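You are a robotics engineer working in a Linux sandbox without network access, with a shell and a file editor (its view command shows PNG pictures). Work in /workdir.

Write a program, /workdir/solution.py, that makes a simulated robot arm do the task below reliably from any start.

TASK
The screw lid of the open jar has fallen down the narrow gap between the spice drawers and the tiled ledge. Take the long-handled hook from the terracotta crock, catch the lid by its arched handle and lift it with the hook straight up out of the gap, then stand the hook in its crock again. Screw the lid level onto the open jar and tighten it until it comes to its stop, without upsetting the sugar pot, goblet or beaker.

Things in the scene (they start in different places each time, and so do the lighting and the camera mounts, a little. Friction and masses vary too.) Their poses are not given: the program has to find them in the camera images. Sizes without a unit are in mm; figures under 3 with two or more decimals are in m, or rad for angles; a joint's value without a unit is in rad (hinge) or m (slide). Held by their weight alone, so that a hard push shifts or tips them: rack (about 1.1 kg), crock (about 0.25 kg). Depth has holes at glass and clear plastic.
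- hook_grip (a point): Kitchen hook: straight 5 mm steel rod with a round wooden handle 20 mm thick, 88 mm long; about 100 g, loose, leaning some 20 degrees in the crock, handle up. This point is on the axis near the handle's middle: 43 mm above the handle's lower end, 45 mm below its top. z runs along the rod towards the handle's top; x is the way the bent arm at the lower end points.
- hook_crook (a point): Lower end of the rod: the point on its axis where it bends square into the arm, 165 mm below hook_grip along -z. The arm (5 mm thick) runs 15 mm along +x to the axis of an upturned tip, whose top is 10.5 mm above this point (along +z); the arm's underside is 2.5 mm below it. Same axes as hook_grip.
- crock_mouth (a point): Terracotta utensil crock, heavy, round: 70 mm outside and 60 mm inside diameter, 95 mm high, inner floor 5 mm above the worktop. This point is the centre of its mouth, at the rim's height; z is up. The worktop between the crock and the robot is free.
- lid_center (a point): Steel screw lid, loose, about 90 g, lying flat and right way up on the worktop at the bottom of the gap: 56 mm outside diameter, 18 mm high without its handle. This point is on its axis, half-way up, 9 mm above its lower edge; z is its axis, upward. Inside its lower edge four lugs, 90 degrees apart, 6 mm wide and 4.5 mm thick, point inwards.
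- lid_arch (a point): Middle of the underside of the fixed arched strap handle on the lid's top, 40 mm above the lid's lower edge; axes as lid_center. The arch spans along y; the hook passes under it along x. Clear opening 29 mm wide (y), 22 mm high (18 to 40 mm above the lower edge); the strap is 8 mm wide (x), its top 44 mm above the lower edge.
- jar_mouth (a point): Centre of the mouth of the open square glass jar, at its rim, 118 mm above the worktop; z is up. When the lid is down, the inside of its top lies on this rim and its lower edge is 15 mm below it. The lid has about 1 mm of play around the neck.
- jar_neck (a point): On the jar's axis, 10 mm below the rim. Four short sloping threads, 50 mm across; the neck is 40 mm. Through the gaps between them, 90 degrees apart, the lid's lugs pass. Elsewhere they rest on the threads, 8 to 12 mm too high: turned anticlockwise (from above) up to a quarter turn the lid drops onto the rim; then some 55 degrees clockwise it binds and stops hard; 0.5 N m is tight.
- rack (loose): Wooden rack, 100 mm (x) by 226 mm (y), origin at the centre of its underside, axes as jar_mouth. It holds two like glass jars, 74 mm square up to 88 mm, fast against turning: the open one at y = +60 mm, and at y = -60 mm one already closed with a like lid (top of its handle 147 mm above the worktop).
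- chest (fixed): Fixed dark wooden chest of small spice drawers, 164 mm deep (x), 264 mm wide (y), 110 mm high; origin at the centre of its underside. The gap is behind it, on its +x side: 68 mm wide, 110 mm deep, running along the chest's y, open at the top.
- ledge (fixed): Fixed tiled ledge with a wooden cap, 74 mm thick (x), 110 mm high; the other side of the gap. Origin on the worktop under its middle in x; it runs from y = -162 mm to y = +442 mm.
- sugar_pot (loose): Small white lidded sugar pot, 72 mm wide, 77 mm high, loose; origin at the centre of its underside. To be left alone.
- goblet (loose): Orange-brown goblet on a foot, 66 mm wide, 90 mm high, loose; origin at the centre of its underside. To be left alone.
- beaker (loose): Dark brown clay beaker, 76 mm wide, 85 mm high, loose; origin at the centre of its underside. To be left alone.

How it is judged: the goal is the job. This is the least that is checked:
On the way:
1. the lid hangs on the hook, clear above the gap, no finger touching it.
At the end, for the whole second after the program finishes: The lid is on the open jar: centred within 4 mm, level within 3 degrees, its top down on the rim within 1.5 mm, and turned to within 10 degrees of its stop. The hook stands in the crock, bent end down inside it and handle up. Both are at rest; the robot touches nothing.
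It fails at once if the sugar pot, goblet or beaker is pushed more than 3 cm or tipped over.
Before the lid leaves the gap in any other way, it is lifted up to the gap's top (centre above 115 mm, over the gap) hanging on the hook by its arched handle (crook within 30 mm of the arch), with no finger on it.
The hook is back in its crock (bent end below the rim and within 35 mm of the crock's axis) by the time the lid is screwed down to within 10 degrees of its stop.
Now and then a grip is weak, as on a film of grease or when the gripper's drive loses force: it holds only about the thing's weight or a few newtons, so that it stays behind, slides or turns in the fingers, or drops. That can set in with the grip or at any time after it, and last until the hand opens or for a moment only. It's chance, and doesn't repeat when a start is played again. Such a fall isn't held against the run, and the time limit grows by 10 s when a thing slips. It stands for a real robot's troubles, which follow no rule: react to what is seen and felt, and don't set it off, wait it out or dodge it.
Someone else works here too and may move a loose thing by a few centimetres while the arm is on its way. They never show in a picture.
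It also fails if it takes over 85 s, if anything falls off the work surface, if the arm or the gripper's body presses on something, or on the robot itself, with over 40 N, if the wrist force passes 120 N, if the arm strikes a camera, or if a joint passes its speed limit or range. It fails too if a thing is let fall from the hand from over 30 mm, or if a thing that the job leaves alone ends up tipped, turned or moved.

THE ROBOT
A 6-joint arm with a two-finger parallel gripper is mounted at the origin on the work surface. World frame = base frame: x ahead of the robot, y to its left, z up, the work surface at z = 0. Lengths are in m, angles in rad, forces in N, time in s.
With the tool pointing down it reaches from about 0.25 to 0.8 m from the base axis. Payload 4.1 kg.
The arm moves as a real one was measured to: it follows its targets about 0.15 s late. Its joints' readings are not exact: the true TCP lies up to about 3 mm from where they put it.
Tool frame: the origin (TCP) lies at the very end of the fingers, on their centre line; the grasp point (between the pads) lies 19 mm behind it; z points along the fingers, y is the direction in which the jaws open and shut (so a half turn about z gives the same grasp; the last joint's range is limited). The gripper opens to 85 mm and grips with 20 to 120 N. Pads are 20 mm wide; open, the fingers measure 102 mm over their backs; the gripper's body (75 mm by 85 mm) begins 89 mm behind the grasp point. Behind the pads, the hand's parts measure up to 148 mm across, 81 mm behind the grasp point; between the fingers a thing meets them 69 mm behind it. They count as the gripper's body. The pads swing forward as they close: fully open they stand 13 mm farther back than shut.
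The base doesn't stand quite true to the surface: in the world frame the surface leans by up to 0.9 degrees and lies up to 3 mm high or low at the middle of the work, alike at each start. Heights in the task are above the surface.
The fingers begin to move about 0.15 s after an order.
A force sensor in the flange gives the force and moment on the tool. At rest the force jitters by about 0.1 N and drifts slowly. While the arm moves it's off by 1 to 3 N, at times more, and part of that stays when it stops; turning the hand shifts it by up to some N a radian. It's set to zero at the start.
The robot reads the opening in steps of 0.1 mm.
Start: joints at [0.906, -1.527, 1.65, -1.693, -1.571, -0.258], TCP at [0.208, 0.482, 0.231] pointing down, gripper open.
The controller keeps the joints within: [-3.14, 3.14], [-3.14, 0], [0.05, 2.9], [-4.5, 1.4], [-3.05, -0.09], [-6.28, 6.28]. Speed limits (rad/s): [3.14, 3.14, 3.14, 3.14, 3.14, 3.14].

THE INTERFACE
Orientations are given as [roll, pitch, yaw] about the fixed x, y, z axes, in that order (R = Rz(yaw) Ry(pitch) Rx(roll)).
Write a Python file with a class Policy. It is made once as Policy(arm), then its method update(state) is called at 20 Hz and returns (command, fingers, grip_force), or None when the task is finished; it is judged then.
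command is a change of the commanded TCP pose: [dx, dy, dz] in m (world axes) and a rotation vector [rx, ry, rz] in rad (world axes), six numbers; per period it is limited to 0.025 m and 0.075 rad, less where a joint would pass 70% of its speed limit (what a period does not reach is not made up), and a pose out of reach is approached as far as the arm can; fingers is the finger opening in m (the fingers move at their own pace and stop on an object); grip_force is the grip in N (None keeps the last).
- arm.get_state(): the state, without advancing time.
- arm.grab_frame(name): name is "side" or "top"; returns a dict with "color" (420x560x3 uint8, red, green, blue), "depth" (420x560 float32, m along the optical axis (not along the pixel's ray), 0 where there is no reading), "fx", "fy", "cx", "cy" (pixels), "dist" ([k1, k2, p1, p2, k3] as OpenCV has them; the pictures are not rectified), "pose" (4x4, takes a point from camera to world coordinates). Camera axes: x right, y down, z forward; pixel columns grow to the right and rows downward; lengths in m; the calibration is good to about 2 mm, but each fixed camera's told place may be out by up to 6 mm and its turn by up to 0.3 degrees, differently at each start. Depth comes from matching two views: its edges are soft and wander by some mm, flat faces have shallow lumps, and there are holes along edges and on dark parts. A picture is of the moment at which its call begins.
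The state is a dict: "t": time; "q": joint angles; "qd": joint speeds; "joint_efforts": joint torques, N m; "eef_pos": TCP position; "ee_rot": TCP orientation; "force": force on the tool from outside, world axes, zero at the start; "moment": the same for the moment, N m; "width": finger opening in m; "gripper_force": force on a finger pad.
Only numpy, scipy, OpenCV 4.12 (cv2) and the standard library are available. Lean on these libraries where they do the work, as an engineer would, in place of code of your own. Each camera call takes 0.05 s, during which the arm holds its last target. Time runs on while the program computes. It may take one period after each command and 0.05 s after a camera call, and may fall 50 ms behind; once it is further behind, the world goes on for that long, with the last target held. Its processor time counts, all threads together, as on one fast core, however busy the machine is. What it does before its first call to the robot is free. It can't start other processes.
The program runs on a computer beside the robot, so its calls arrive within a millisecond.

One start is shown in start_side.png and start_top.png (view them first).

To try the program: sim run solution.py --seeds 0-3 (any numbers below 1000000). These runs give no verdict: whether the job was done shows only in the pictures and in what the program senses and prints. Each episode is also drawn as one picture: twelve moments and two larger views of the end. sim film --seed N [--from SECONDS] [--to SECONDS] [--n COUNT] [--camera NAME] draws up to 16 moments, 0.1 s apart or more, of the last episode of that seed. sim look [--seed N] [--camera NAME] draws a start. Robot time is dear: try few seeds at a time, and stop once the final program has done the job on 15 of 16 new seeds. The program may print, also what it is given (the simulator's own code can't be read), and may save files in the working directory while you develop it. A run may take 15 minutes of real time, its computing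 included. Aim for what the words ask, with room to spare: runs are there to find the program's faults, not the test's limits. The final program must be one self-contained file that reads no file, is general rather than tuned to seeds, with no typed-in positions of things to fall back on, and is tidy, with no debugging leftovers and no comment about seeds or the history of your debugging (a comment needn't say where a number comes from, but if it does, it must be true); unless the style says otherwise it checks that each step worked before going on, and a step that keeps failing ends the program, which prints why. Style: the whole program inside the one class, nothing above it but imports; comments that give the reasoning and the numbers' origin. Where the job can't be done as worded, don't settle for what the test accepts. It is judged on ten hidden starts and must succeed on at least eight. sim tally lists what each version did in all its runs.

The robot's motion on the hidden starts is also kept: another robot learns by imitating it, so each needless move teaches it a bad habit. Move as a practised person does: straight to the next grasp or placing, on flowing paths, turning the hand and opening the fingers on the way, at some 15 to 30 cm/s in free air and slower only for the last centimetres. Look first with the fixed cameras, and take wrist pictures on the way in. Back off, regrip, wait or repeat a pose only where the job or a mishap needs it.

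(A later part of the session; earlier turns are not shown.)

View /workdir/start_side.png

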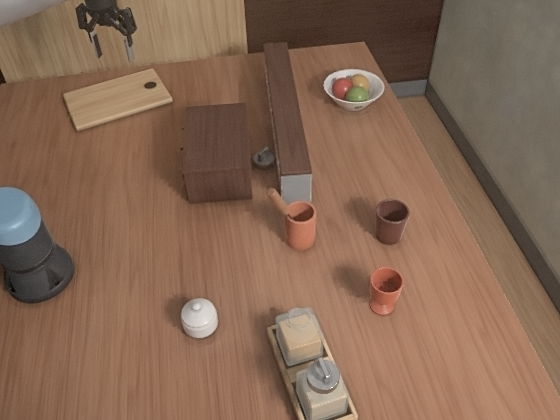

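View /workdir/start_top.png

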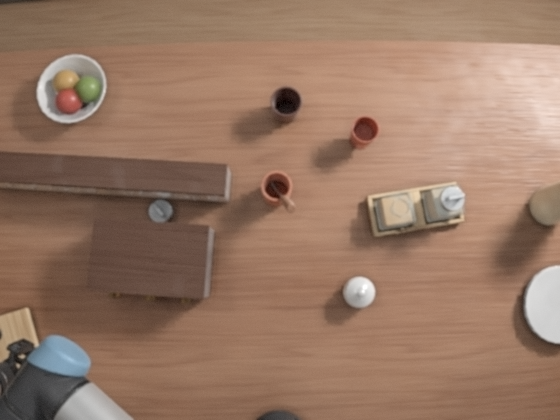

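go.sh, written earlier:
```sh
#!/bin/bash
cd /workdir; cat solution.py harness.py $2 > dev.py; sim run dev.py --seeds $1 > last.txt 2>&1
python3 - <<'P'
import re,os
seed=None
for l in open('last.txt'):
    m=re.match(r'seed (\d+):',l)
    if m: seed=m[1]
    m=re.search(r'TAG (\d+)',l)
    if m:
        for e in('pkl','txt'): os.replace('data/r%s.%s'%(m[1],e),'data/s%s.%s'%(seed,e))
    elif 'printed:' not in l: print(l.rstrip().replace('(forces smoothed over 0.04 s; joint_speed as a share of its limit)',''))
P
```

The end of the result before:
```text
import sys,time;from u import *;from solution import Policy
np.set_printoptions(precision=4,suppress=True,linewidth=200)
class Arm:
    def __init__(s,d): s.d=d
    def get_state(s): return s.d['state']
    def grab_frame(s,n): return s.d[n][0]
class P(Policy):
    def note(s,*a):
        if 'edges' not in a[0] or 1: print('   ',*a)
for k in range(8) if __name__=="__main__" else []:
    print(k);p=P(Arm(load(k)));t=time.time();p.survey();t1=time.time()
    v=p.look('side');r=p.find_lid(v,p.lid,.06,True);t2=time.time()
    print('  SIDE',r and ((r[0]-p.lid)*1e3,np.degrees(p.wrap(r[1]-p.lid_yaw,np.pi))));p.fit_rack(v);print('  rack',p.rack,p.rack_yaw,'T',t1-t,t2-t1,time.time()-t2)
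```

```bash
cd /workdir && cat > eq.py <<'P'
from u import *; import v4, solution
from off import Arm
for k in range(8):
    out=[]
    for M in (v4,solution):
        p=M.Policy(Arm(load(k)));p.survey();v=p.look('side');r=p.find_lid(v,p.lid,.06,True);p.fit_rack(v)
        out.append(np.r_[p.crock,p.crook,p.axis,p.lid,p.lid_yaw,p.rack,p.rack_yaw,p.spot,p.gap_middle,r[0],r[1]])
    print(k,abs(out[0]-out[1]).max())
P
python3 eq.py; ./go.sh 22-25; for s in 22 23 24 25; do egrep "rest|held lid|landed|height" data/s$s.txt | tr '\n' '|'; echo; done
```

```text
0 9.676462853214218e-09
1 3.5762759420521206e-10
2 3.854314922779878e-09
seed 22: ran (29.85 s)
  peaks : {'wrist_N': 47.13, 'joint_speed': 0.34}
    Done: the lid was turned 53 degrees to 0.57 N m; its lower edge is seen at 103 mm.
seed 23: ran (28.85 s, 0.05 s of it while the program computed)
  peaks : {'wrist_N': 48.33, 'joint_speed': 0.43}; upsets: ['rack was moved 27 mm at 19.7 s']
    Done: the lid was turned 64 degrees to 0.58 N m; its lower edge is seen at 103 mm.
seed 24: ran (30.4 s, 0.05 s of it while the program computed)
  peaks : {'wrist_N': 46.24, 'joint_speed': 0.48}; upsets: ['rack was moved 35 mm at 20.5 s']
    Done: the lid was turned 49 degrees to 0.56 N m; its lower edge is seen at 102 mm.
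seed 25: ran (29.0 s, 0.05 s of it while the program computed)
  peaks : {'wrist_N': 46.96, 'joint_speed': 0.49}
    Done: the lid was turned 54 degrees to 0.57 N m; its lower edge is seen at 103 mm.
seed 22 drawn, picture: /workdir/pics/film_43_22.png
seed 23 drawn, picture: /workdir/pics/film_43_23.png
seed 24 drawn, picture: /workdir/pics/film_43_24.png
seed 25 drawn, picture: /workdir/pics/film_43_25.png
4 run
20.65 held lid [-0.001  -0.0026  0.    ]|21.55 landed [ 0.0002 -0.0001  0.1171]|23.10 landed [ 0.0004 -0.0027  0.1134]|25.20 landed [ 0.0008 -0.0033  0.1039]|28.45 height 0.1025|
20.80 held lid [-0.0018  0.0026  0.    ]|23.20 landed [ 0.     -0.0011  0.1035]|23.35 landed [-0.     -0.0011  0.1036]|27.45 height 0.1031|
21.55 held lid [-0.0009  0.0021  0.    ]|23.00 landed [-0.0004 -0.0004  0.1109]|26.05 landed [-0.0004 -0.0006  0.1024]|29.00 height 0.1016|
19.55 held lid [-0.0023  0.0009  0.    ]|21.05 landed [-0.0002 -0.0007  0.1109]|24.25 landed [ 0.0002 -0.0009  0.1025]|27.60 height 0.1025|
Traceback (most recent call last):
  File "/workdir/eq.py", line 7, in <module>
    out.append(np.r_[p.crock,p.crook,p.axis,p.lid,p.lid_yaw,p.rack,p.rack_yaw,p.spot,p.gap_middle,r[0],r[1]])
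                                                                                                  ~^^^
TypeError: 'NoneType' object is not subscriptable
```

```bash
cd /workdir && python3 pl.py 25; cat > ov.py <<'P'
import sys;from u import *;from solution import Policy;from types import SimpleNamespace as NS
ims=[]
for s in sys.argv[1:]:
    d=pickle.load(open('data/s%s.pkl'%s,'rb'));P=Policy(None);P.__dict__.update(d)
    T=[l for l in d['notes'] if 'held lid' in l][-1];t=float(T[:5]);i=[k for k,f in enumerate(d['frames']) if abs(f['t']-t)<.02][0]
    for f,held in((d['frames'][i-1],0),(d['frames'][i],1)):
        v=NS(camera=d['cameras']['side'],**f,xyz=None);c=P.project(v,P.rack+.11*P.UP).astype(int);K=7
        im=np.pad(f['color'],((60,60),(60,60),(0,0)))[c[1]+20:c[1]+130,c[0]+25:c[0]+95,::-1];o=c-[35,40]
        im=cv2.resize(im,None,fx=K,fy=K,interpolation=cv2.INTER_CUBIC)
        so=[P.cylinder(.028,0,.018)+P.fit_held_lid(v)] if held else P.rack_solids(*P.rack[:2],P.rack_yaw)
        for x in so:
            for u_ in P.project(v,P.contour(v,x)[0])[::2]: cv2.circle(im,tuple(((u_-o+.5)*K).astype(int)),1,(0,255,0),-1)
        ims.append(im)
cv2.imwrite('o.png',np.hstack(ims))
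P
python3 ov.py 22 24
```

View /workdir/p.png

View /workdir/o.png

View /workdir/pics/film_43_23.png

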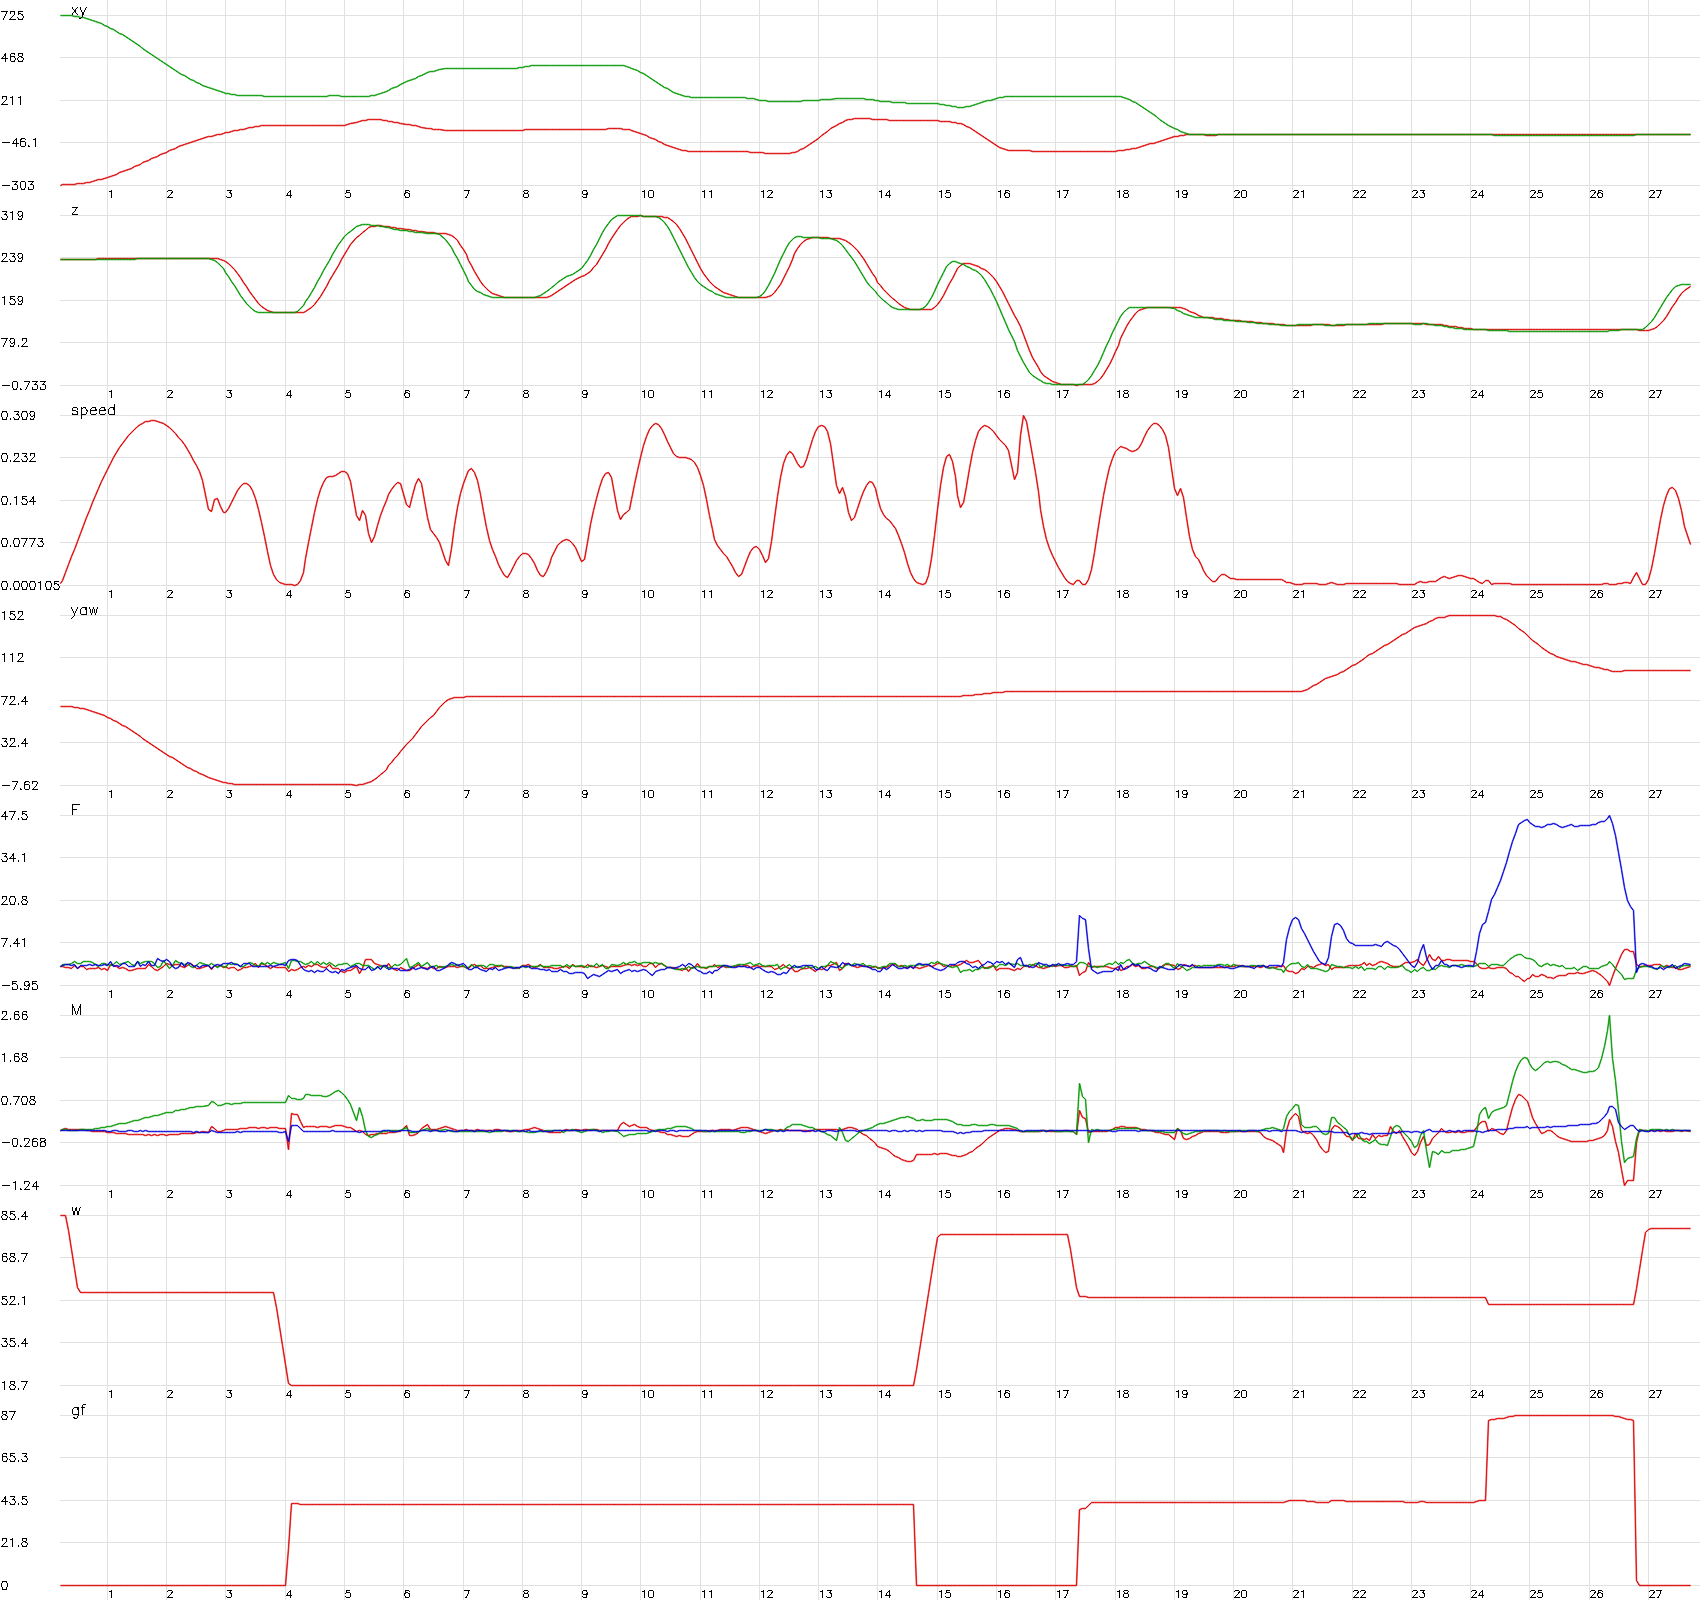

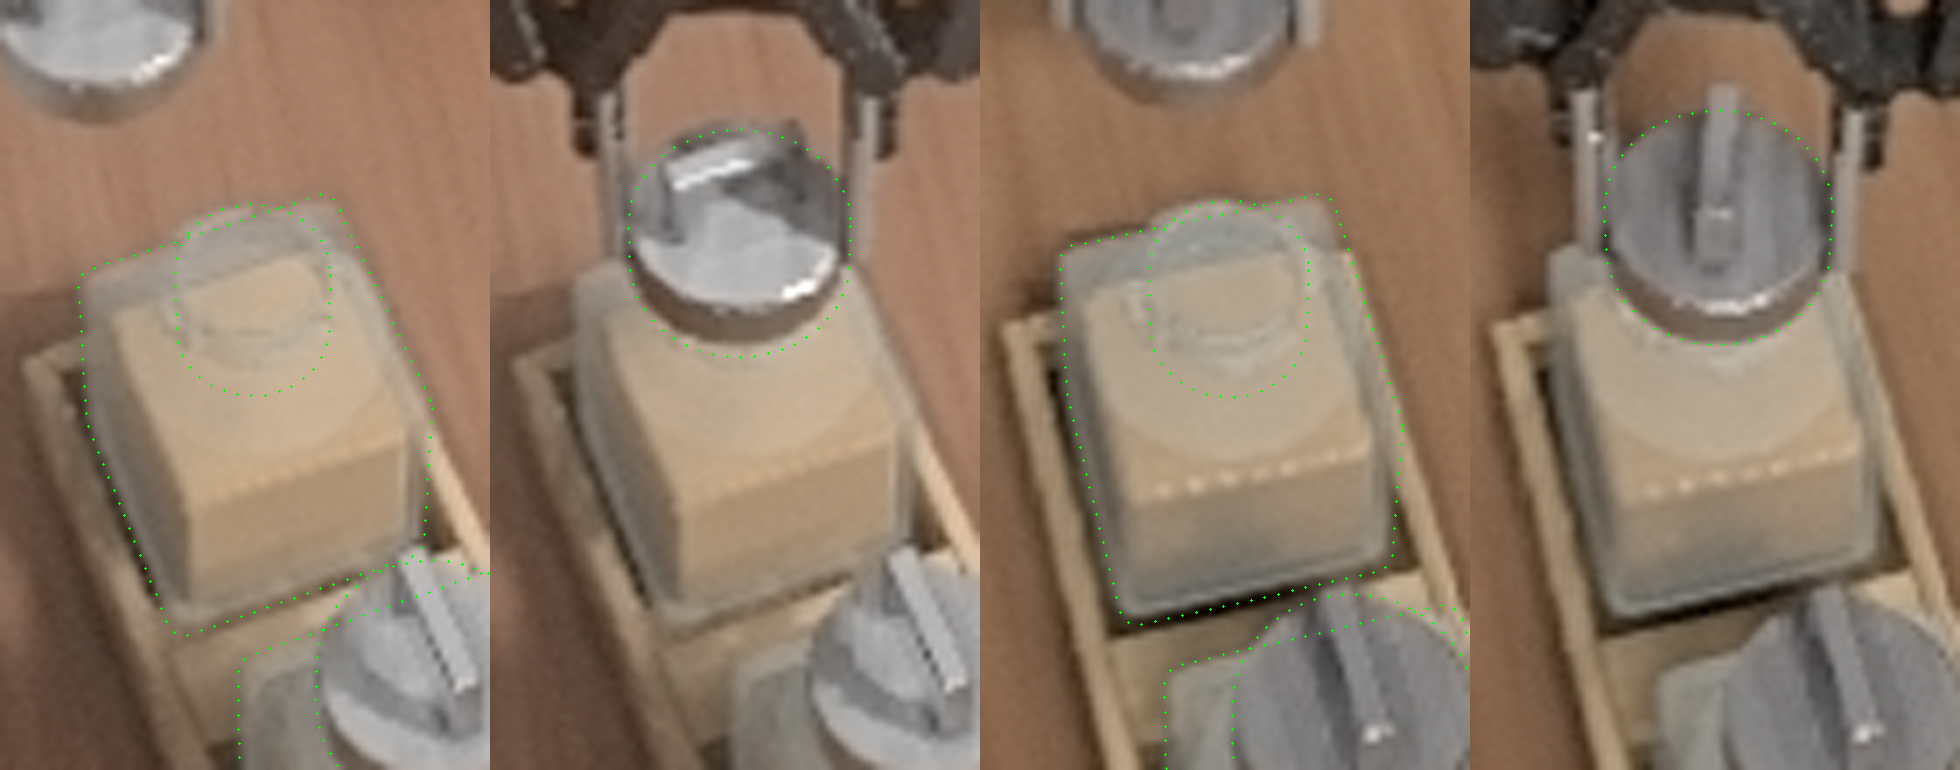

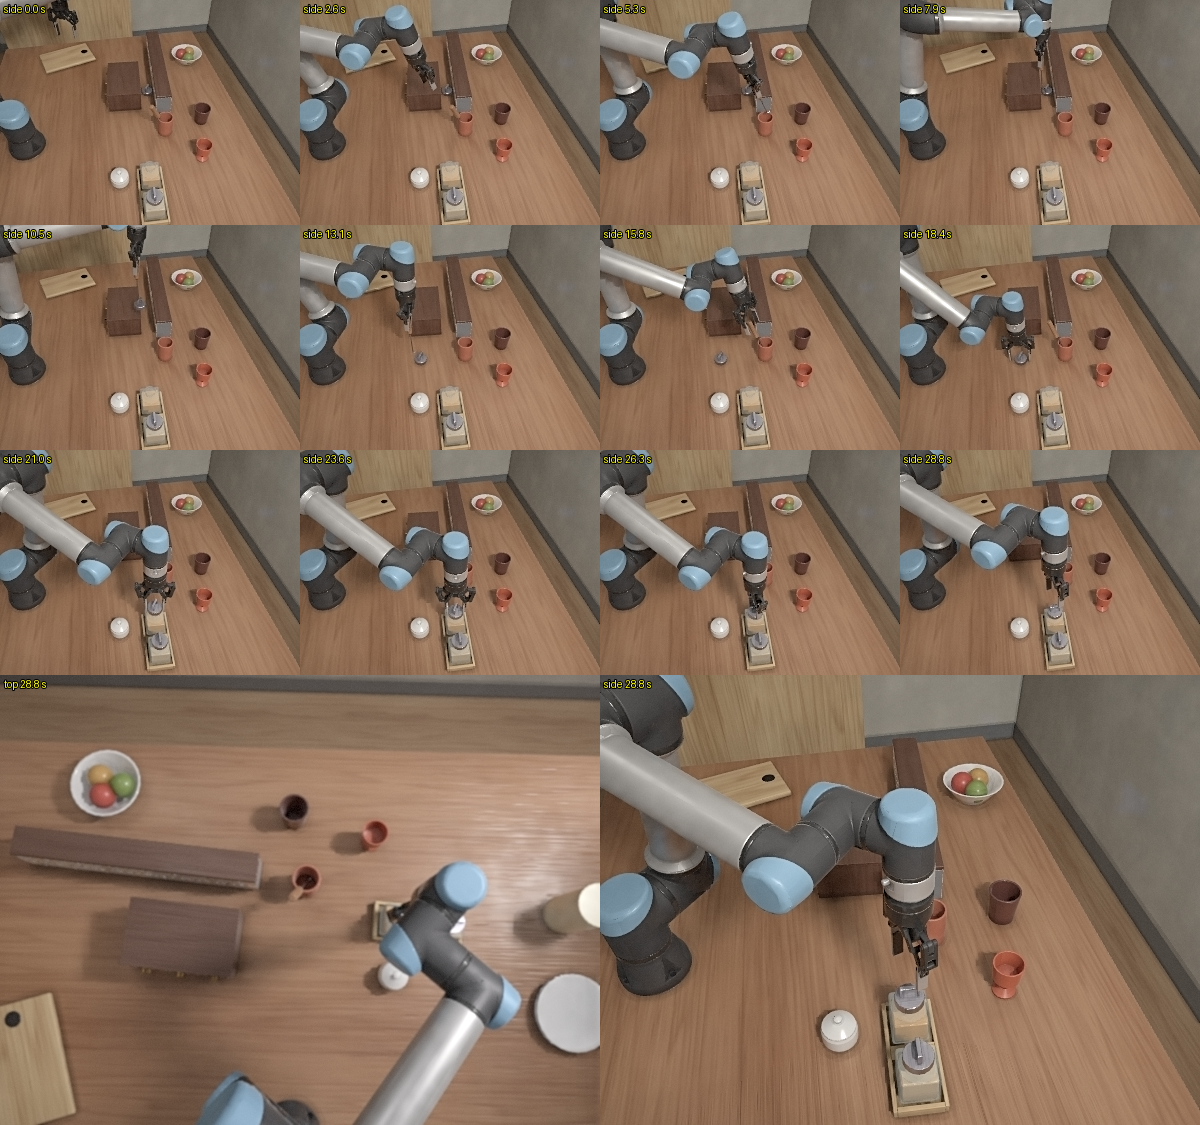

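```bash
cd /workdir && python3 - <<'P'
from ed import *
rep('''    def fit_edges(self, view, points, normals, reach, pivot=None):''','''    def fit_edges(self, view, points, normals, reach, pivot=None, shiny=False):''')
rep('''        One more unknown lets the whole outline swell or shrink, as blur makes it do, without pulling it aside.
''','''        One more unknown lets the whole outline swell or shrink, as blur makes it do, without pulling it aside.
        On the upper side of a shiny thing only the hue counts, as glints there outshine its edge.
''')
rep('''        profile = np.dstack([color @ [0.3, 0.59, 0.11] / 120, 2.5 * self.warmth(color)])
''','''        brightness = color @ [0.3, 0.59, 0.11] / 120
        if shiny:
            brightness[normals[:, 1] < 0] = 0
        profile = np.dstack([brightness, 2.5 * self.warmth(color)])
''')
rep('''self.fit_edges(view, points[keep], normals[keep], reach), 0.0]''','''self.fit_edges(view, points[keep], normals[keep], reach, shiny=True), 0.0]''')
P
cat > lf.py <<'P'
import sys,re,glob;from u import *;from solution import Policy;from types import SimpleNamespace as NS
np.set_printoptions(precision=1,suppress=True,floatmode='fixed',sign=' ')
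R=[]
for s in range(26):
    try: d=pickle.load(open('data/s%s.pkl'%s,'rb'))
    except: continue
    P=Policy(None);P.__dict__.update(d)
    T=[l for l in d['notes'] if 'held lid' in l];D=[l for l in d['notes'] if ' down [' in l or 'landed' in l]
    if not T or not D or any('regrip_on_jar' in l for l in d['notes']): continue
    vec=lambda l:np.array(re.search(r'\[(.*?)\]',l)[1].split(),float)
    t=float(T[-1][:5]);f=[f for f in d['frames'] if abs(f['t']-t)<.02][0];v=NS(camera=d['cameras']['side'],**f,xyz=None)
    used,fin=vec(T[-1]),vec(D[-1]);truth=(used-fin)[:2]*1e3
    new=(P.fit_held_lid(v)-P.lid_at(v))[:2]*1e3
    print(s,'truth',truth,'old err',used[:2]*1e3-truth,'new err',new-truth);R.append(np.r_[used[:2]*1e3-truth,new-truth])
print(np.mean(R,0),np.std(R,0))
P
python3 lf.py
```

```text
1 truth [-2.0  3.8] old err [ 0.0 -1.6] new err [-0.2 -1.2]
2 truth [ 1.1  1.0] old err [-0.4 -0.4] new err [-0.3 -0.3]
3 truth [-0.2  2.3] old err [-0.3 -0.8] new err [-0.3 -0.6]
4 truth [-2.0  7.3] old err [-1.2 -2.1] new err [-1.2 -2.0]
5 truth [ 1.1  1.2] old err [ 0.3 -0.9] new err [ 0.2 -2.3]
6 truth [-2.6  2.1] old err [-0.1 -1.3] new err [ 0.1 -2.0]
7 truth [-0.1  2.6] old err [ 0.1 -1.2] new err [ 0.2 -1.1]
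8 truth [-0.6  1.2] old err [-0.2 -0.8] new err [-0.3 -0.7]
11 truth [-1.9  2.3] old err [-1.5 -1.7] new err [-1.4 -1.5]
14 truth [ 0.9  1.9] old err [-0.3 -0.6] new err [-0.2 -0.6]
15 truth [-0.3 -0.5] old err [ 0.5 -1.2] new err [ 0.9  0.2]
16 truth [ 0.3  2.9] old err [ 0.2 -0.8] new err [ 0.2 -1.9]
17 truth [ 0.7  2.3] old err [ 0.1 -1.1] new err [-0.0 -2.1]
20 truth [ 2.7  3.6] old err [ 0.1 -0.2] new err [ 0.2 -0.0]
21 truth [-1.8  3.3] old err [-0.1 -0.7] new err [-0.2 -0.6]
22 truth [-1.8  0.7] old err [ 0.8 -3.3] new err [ 0.9 -0.8]
23 truth [-1.8  3.7] old err [ 0.0 -1.1] new err [-0.2 -1.0]
24 truth [-0.5  2.7] old err [-0.4 -0.6] new err [-0.5 -0.6]
25 truth [-2.5  1.8] old err [ 0.2 -0.9] new err [ 0.5 -1.0]
[-0.1 -1.1 -0.1 -1.1] [ 0.5  0.7  0.5  0.7]
```

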